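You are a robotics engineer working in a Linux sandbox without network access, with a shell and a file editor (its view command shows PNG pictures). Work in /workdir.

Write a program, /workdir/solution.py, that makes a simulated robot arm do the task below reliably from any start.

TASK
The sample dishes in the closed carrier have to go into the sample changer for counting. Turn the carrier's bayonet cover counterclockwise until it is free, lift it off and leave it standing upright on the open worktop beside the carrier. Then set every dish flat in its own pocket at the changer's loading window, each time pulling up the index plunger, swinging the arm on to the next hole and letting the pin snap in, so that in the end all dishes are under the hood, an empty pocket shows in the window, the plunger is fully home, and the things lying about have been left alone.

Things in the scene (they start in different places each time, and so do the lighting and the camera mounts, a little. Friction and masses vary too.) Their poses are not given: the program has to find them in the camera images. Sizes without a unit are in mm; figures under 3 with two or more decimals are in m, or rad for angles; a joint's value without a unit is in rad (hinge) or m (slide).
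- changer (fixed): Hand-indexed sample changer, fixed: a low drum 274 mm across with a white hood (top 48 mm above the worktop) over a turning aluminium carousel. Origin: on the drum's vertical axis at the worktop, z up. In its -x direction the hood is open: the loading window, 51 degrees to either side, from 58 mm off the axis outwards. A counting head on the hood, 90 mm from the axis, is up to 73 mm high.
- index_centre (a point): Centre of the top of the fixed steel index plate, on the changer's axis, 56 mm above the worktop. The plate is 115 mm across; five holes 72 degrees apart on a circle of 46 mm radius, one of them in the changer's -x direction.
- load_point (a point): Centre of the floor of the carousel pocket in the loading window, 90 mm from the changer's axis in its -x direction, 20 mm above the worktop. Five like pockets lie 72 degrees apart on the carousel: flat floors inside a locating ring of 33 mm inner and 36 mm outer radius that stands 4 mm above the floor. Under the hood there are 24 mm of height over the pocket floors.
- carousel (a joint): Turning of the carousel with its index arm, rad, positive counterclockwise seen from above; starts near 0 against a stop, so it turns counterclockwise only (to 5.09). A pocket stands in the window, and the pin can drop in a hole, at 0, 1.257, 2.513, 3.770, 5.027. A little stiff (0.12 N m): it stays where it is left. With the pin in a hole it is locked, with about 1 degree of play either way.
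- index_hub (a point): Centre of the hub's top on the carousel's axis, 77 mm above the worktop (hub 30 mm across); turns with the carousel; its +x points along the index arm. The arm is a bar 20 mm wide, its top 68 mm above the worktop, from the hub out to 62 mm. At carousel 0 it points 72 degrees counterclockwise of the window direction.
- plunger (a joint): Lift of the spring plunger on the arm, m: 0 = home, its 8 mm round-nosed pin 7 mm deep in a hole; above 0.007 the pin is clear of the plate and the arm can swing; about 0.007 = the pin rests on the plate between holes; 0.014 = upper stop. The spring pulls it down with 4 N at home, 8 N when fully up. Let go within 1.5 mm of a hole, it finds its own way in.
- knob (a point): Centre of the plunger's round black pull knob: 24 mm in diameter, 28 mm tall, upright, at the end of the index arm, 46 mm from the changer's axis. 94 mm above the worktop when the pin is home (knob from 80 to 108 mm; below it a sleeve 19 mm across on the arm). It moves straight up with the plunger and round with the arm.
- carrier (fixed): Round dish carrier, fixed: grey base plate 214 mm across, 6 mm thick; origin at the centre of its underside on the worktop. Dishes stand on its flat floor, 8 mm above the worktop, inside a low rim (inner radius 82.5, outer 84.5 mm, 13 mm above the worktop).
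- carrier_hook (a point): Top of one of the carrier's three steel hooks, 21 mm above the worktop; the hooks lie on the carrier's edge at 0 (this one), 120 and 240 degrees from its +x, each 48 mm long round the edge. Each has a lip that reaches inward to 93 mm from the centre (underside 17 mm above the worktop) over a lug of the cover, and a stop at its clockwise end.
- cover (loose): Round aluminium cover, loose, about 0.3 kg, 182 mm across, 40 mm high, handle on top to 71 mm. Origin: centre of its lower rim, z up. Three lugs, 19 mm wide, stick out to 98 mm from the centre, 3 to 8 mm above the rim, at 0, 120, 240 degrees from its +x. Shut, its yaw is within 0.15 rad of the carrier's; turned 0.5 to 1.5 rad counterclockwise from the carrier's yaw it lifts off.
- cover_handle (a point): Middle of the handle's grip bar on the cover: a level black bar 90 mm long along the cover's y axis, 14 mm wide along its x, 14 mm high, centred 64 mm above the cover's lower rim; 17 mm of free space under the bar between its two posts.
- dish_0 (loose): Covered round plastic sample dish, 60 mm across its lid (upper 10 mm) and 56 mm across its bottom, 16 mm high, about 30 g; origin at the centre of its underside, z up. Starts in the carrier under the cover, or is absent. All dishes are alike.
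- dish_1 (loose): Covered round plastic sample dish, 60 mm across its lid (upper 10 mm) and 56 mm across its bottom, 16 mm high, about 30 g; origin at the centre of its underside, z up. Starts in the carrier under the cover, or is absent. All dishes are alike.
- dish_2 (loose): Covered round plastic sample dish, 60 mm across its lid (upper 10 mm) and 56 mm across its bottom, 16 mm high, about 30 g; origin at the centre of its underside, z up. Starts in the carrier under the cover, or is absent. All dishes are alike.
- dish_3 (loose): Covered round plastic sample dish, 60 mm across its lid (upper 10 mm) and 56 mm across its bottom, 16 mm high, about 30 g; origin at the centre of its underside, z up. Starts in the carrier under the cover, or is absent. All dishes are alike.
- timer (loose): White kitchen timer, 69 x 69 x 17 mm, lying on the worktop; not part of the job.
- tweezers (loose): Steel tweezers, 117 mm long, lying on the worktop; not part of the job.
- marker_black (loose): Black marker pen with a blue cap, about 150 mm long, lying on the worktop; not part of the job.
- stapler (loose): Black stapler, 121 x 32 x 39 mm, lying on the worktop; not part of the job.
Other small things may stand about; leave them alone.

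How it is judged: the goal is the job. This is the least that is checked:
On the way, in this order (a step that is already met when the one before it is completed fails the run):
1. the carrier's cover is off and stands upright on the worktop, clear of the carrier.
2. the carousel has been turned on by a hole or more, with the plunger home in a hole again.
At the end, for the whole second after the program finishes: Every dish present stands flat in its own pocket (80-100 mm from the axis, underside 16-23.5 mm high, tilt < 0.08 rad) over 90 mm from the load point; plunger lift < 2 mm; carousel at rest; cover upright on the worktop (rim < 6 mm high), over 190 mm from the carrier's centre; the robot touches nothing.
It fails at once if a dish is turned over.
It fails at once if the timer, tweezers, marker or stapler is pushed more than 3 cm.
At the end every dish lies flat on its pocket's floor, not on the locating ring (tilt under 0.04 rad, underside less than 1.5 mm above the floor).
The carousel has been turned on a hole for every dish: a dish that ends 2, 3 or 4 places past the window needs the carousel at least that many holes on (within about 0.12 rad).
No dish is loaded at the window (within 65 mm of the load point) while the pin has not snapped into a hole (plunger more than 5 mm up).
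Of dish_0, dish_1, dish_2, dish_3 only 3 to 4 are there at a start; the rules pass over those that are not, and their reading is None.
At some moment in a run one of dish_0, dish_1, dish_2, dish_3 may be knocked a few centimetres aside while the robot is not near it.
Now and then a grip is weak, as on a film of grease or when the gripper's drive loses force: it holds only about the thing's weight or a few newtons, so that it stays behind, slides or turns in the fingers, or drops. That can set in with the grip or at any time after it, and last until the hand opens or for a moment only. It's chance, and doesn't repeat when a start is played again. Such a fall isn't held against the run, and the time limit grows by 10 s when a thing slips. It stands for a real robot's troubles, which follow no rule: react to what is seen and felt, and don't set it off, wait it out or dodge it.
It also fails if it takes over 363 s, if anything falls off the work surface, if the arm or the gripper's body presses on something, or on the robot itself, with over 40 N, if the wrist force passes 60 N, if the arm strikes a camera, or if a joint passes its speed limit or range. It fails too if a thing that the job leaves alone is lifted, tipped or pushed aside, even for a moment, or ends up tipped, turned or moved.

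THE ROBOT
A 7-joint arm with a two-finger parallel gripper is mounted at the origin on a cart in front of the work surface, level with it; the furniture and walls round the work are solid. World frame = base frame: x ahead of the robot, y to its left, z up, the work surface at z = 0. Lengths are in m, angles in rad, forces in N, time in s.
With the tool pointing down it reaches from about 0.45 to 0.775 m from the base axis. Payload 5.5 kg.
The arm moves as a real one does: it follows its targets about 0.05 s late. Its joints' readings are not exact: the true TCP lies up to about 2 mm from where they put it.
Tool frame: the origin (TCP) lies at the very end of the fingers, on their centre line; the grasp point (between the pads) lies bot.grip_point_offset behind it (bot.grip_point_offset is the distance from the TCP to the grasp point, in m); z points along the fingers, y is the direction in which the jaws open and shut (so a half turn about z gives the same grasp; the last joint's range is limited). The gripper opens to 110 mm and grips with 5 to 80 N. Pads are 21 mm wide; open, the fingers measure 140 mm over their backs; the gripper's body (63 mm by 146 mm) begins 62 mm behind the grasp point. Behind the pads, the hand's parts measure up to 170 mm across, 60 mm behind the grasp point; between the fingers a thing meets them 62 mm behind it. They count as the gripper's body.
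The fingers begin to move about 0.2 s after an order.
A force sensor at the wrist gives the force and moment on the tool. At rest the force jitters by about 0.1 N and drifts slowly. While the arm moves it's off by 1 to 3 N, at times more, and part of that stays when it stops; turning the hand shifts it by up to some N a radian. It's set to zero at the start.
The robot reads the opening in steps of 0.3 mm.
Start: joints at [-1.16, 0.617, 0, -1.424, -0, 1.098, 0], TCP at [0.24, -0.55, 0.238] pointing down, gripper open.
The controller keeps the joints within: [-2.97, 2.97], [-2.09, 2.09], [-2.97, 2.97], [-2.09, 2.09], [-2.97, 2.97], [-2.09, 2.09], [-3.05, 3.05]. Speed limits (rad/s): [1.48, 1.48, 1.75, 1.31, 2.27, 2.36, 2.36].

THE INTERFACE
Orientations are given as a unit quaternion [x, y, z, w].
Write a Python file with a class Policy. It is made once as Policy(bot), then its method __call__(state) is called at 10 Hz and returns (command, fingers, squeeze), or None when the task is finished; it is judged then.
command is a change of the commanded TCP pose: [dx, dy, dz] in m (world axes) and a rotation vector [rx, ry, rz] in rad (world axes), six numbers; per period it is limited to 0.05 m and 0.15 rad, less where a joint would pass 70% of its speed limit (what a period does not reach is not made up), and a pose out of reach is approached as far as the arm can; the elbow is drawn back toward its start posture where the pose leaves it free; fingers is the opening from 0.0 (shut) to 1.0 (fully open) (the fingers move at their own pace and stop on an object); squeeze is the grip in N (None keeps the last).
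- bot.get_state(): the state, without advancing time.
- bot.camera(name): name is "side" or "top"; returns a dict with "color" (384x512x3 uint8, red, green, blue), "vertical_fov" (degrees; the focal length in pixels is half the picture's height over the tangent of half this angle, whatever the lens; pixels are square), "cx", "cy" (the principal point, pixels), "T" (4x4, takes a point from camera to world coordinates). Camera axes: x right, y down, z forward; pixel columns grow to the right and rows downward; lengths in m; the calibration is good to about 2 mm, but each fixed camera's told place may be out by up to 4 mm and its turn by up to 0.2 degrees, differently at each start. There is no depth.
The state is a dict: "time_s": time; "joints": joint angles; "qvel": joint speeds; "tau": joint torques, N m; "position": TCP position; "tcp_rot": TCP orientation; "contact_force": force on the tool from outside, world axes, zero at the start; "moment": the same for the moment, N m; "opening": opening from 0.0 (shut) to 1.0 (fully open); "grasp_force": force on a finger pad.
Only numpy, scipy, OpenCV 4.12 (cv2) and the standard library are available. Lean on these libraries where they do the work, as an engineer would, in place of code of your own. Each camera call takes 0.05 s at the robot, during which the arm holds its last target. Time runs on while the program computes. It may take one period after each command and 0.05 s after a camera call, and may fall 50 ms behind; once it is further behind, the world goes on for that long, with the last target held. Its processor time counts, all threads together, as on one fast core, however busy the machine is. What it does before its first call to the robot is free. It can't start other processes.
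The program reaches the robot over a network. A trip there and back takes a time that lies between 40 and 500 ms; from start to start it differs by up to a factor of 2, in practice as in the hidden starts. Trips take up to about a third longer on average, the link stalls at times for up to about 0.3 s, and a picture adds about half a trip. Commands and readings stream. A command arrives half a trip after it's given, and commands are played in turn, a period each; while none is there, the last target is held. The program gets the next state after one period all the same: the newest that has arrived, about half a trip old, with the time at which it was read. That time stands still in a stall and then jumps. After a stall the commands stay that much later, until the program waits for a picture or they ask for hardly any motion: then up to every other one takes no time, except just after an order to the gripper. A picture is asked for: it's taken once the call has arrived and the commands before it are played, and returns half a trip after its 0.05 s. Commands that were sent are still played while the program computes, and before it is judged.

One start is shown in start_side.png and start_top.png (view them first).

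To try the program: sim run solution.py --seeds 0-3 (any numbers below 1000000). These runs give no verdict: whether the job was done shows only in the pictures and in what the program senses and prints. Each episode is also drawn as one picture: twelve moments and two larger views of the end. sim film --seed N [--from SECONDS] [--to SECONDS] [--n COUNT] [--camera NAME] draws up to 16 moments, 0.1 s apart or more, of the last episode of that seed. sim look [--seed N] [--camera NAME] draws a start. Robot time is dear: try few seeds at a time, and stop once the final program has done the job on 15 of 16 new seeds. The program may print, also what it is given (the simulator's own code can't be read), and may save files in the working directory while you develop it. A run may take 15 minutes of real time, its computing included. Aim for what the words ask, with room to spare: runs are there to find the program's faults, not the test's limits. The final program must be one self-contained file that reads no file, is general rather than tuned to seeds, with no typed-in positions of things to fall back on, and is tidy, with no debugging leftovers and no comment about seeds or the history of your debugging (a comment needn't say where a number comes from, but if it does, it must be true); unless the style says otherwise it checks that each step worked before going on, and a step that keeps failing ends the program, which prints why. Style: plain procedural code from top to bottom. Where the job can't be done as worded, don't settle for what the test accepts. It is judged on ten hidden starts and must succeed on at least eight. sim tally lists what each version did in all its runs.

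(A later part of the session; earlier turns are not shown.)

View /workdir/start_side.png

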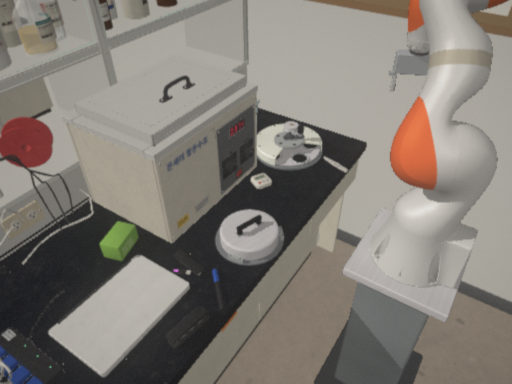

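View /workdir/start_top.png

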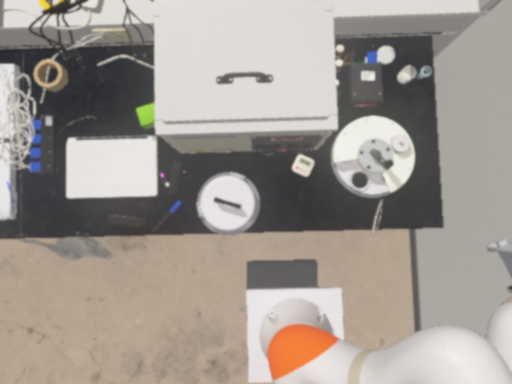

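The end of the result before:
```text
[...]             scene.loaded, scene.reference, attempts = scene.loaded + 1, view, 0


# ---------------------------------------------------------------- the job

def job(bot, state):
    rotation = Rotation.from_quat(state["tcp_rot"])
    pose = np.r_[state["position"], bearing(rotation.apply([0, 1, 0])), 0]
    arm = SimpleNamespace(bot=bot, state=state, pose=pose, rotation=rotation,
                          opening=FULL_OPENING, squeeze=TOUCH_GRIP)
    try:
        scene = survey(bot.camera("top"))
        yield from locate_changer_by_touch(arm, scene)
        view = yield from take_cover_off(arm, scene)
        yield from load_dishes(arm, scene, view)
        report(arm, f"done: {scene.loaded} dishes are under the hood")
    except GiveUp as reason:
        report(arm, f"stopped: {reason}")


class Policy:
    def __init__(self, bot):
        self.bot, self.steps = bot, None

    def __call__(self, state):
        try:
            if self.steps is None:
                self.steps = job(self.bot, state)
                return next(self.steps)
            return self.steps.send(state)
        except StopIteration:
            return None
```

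```bash
cd /workdir; cat > mk.py <<'E'
import re,subprocess,shutil
txt=open('d/o1').read()+open('d/o2').read()
S={};cur=None
for l in txt.splitlines():
    m=re.match(r'seed (\d+): ran',l)
    if m: cur=m[1];S[cur]=[]
    m=re.match(r'\s+([\d.]+) s  dish set down',l)
    if m: S[cur].append(round(float(m[1])+4,1))
k=list(S)
for i in range(0,12,4):
    subprocess.run(['python3','seat.py']+[s+':'+','.join(map(str,S[s])) for s in k[i:i+4]]);shutil.copy('d/m.png',f'd/m{i//4}.png')
import cv2,glob,numpy as np
fs=sorted(glob.glob('pics/film_37_*')+glob.glob('pics/film_43_*')+glob.glob('pics/film_49_*'))
ims=[]
for f in fs:
    im=cv2.imread(f);c=im[-450:,:600][60:330,60:560].copy();cv2.putText(c,f[-7:-4],(3,18),0,.6,(0,0,255),2);ims.append(c)
cv2.imwrite('d/e.png',np.vstack([np.hstack(ims[i:i+4]) for i in range(0,16,4)]))
E
python3 mk.py
```

View /workdir/d/e.png

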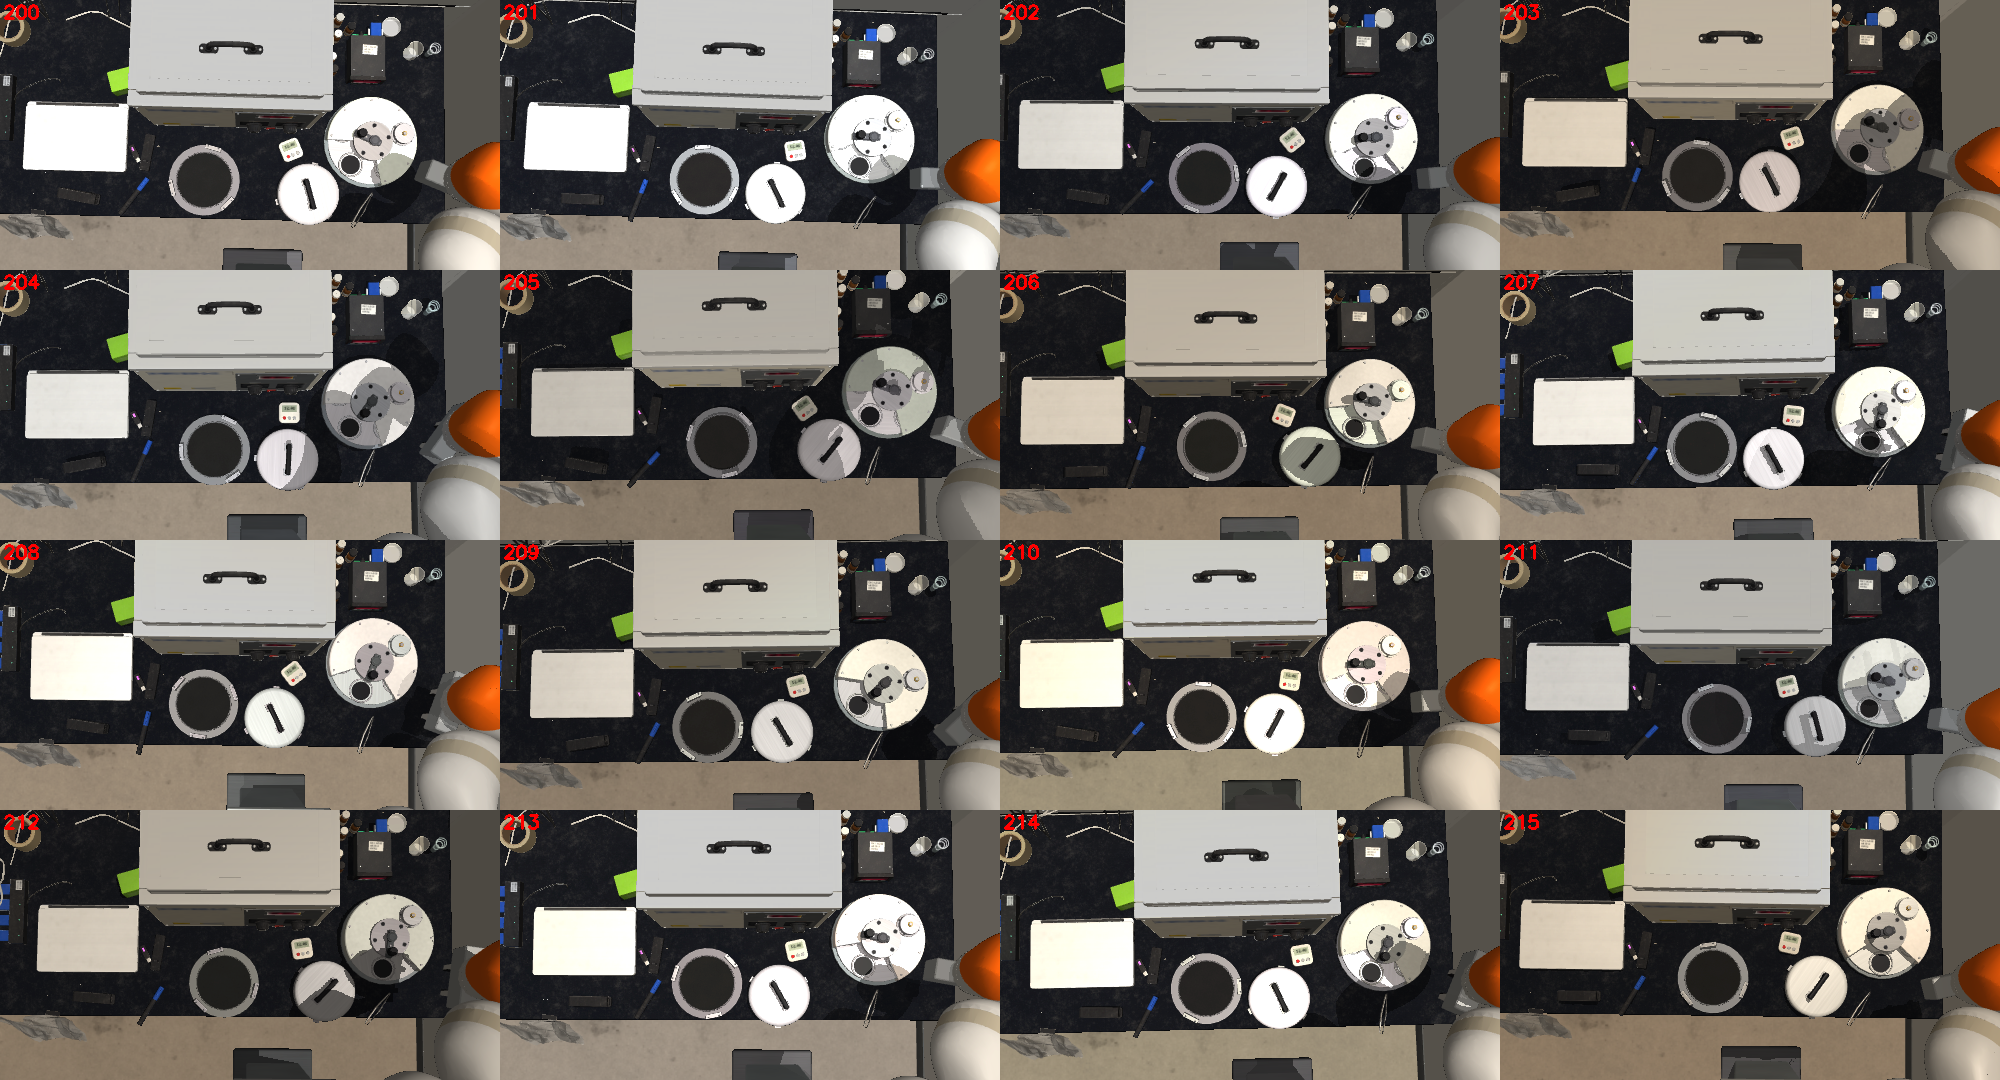

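View /workdir/d/m0.png

View /workdir/d/m1.png

View /workdir/d/m2.png

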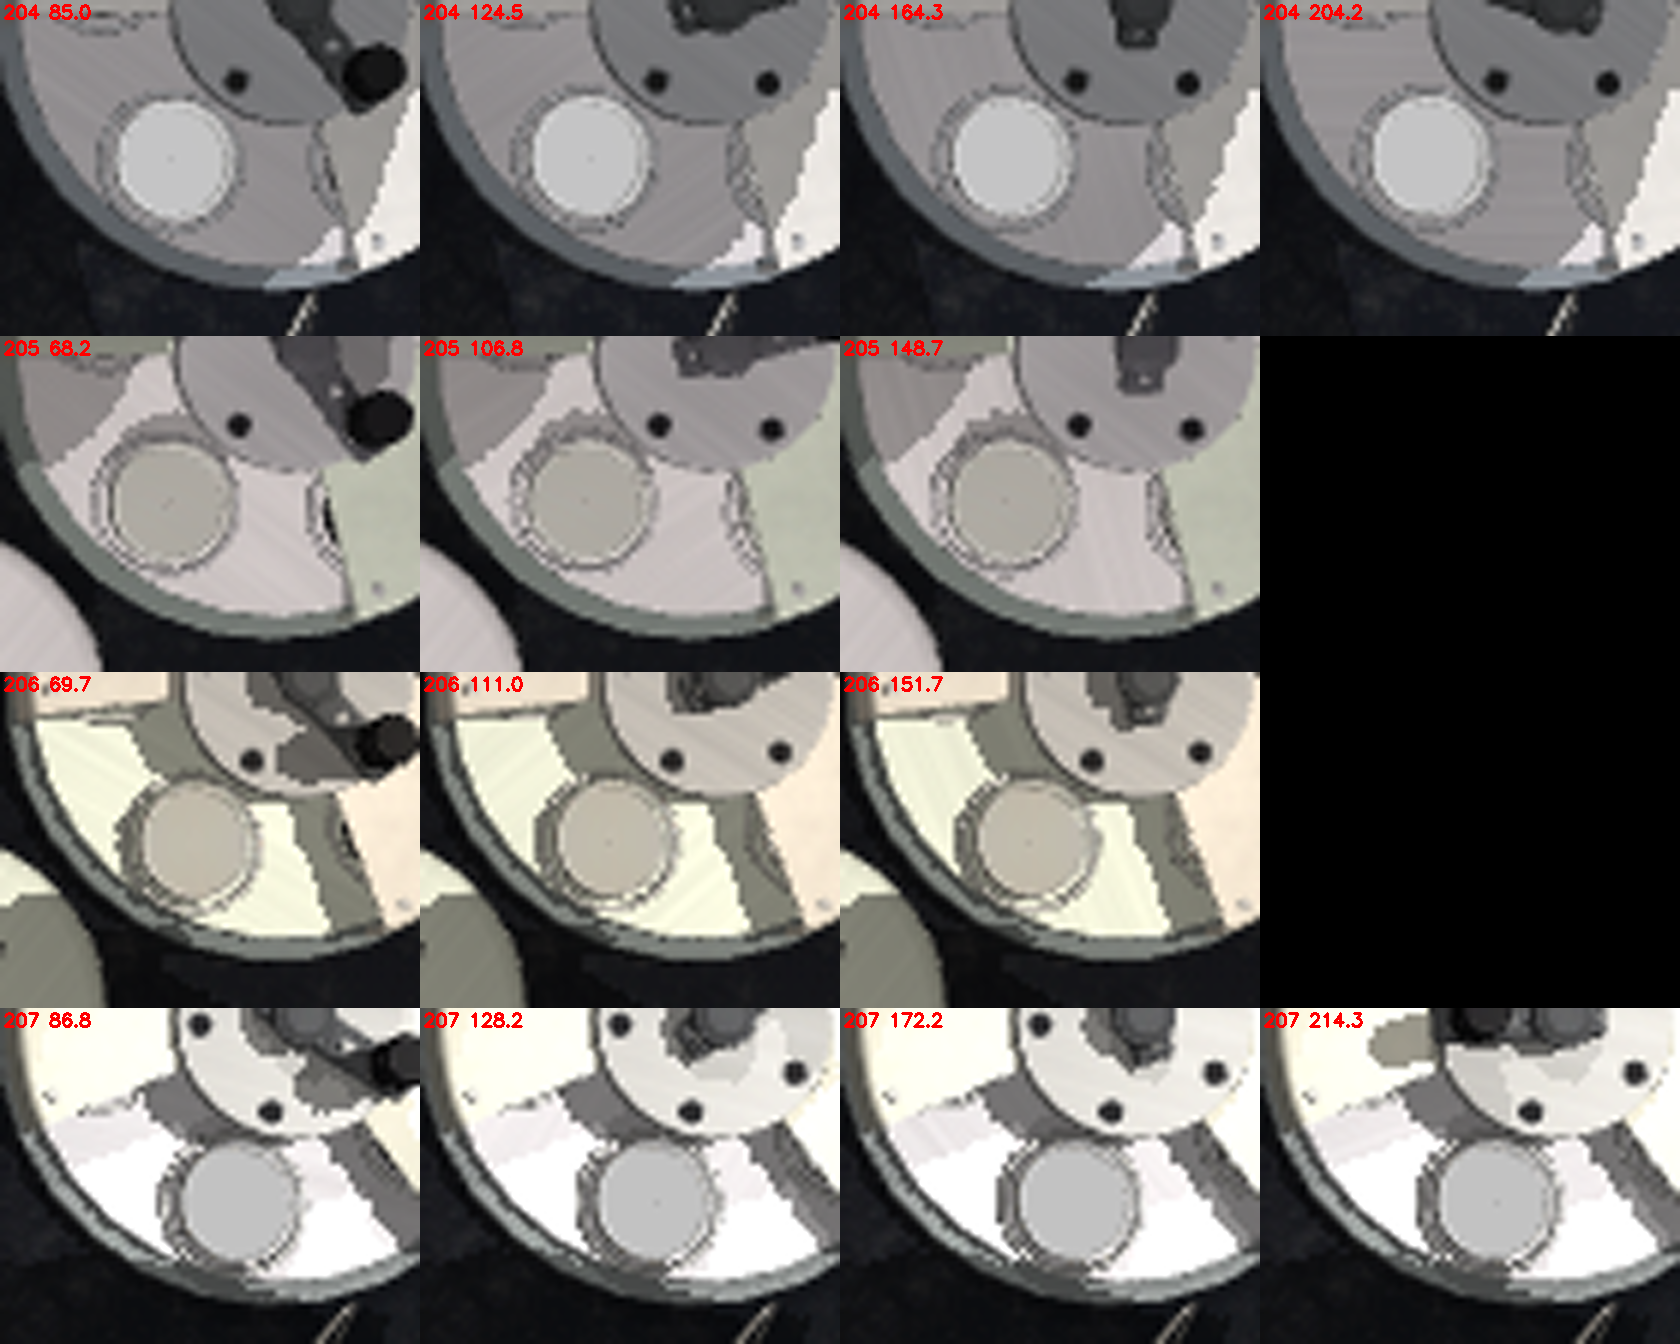

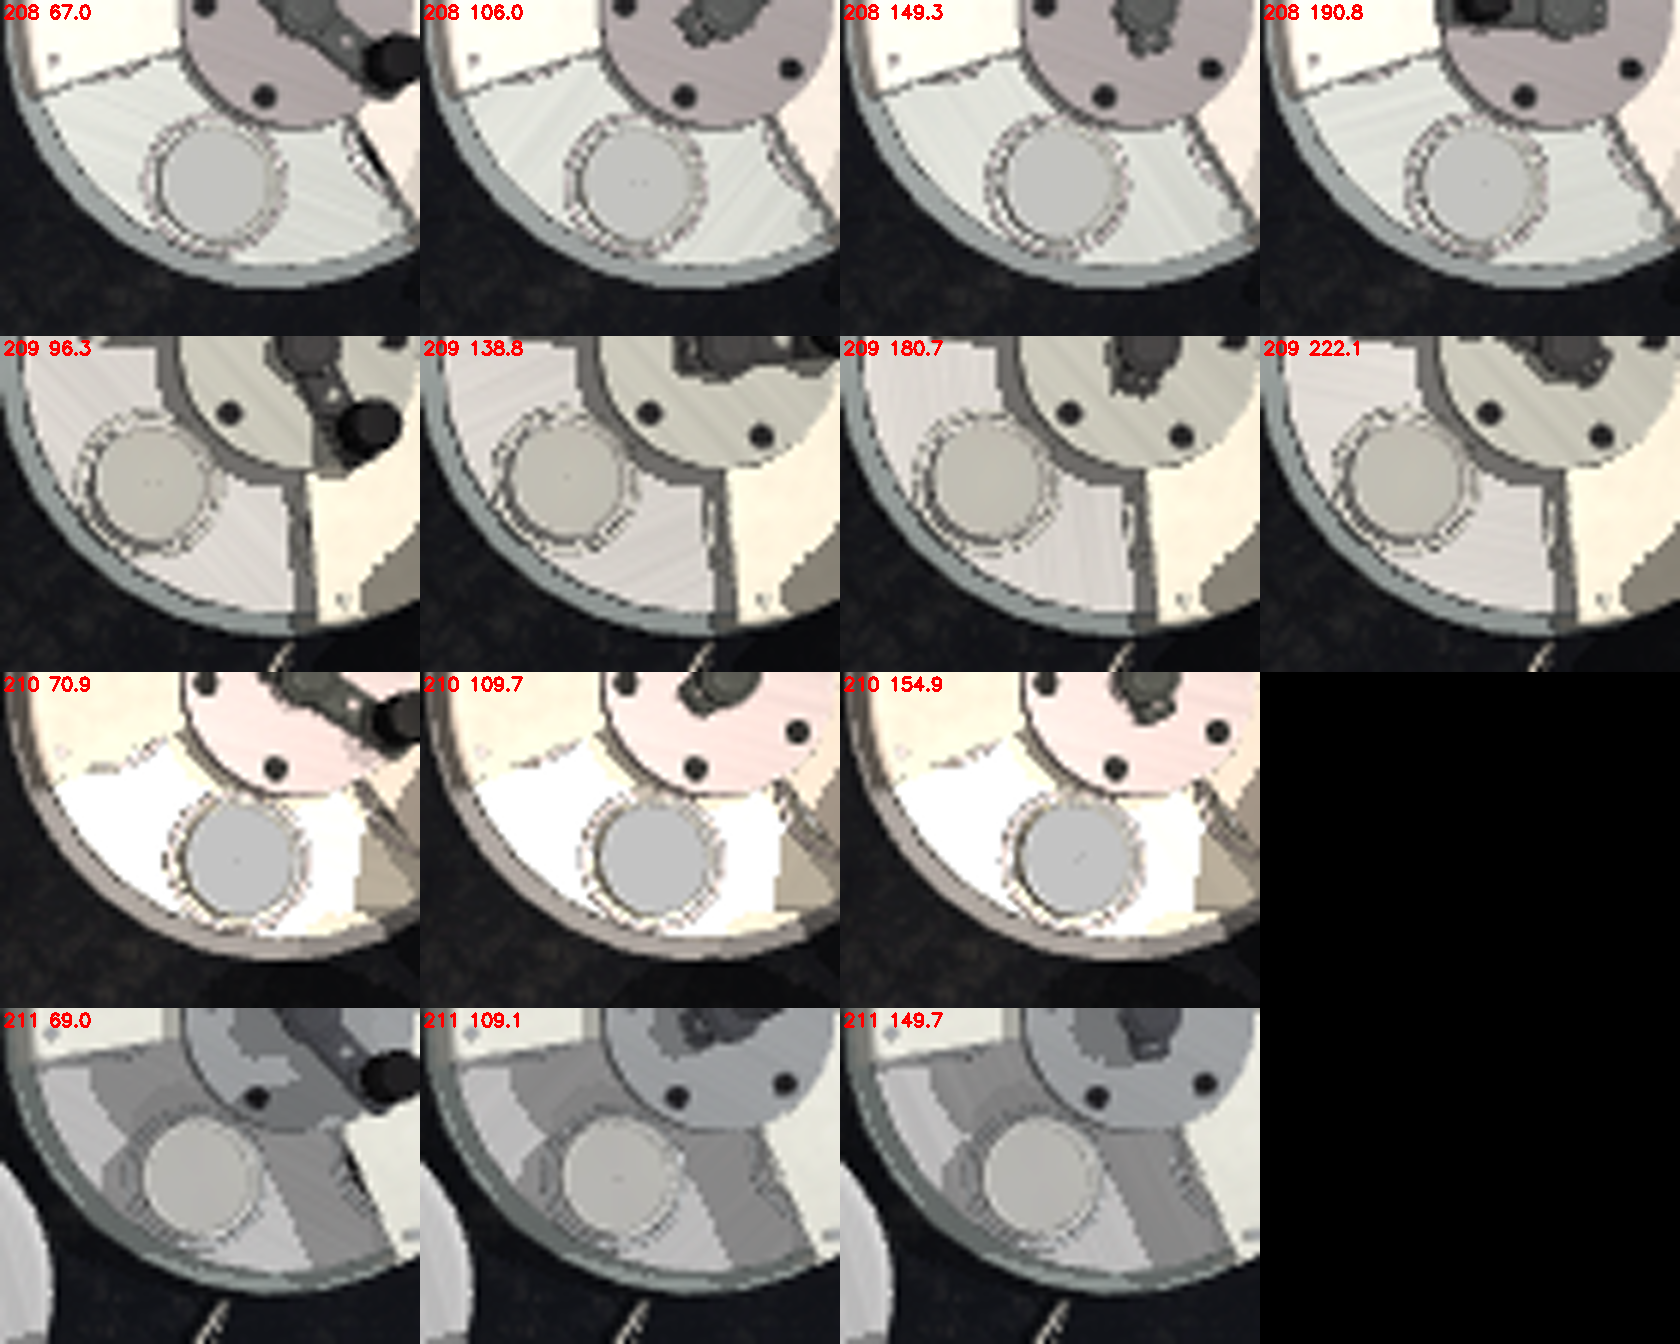

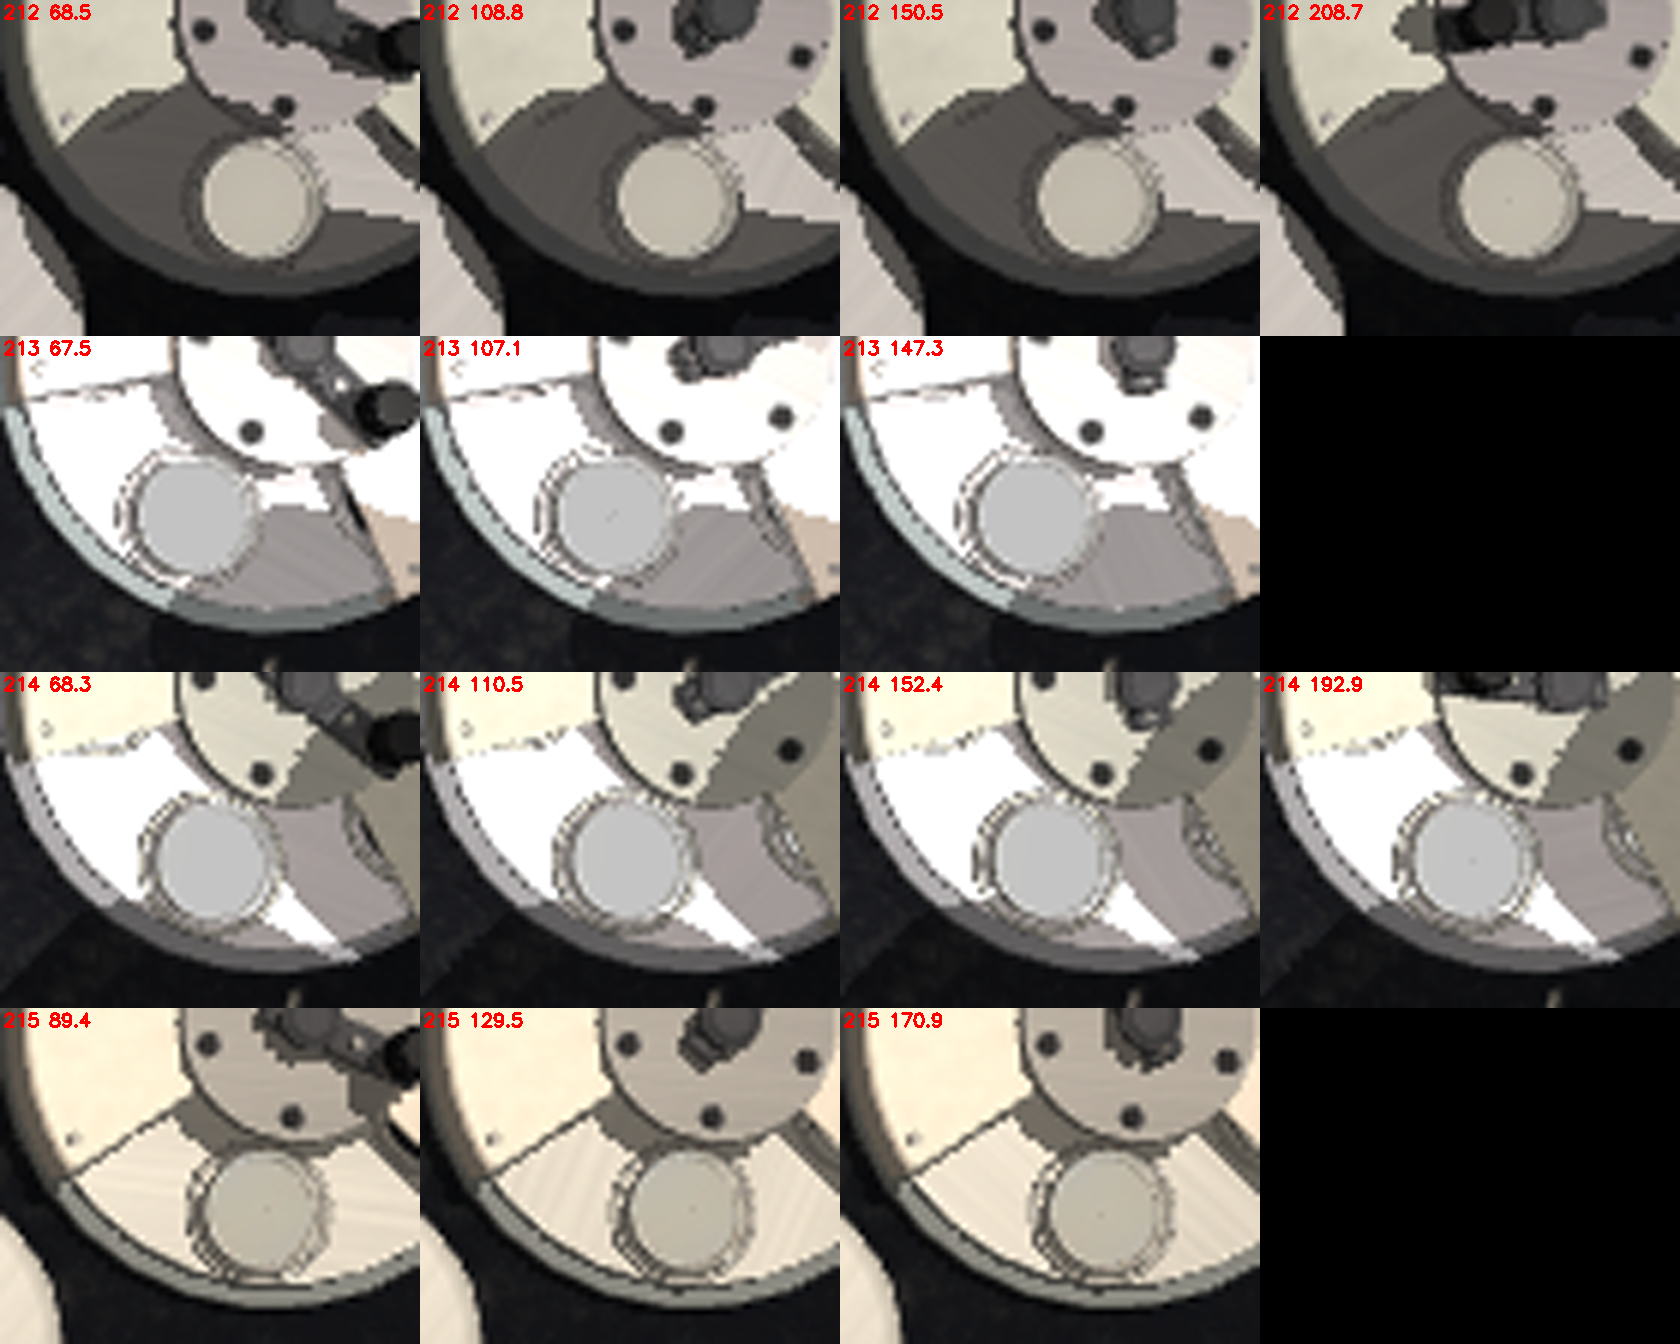

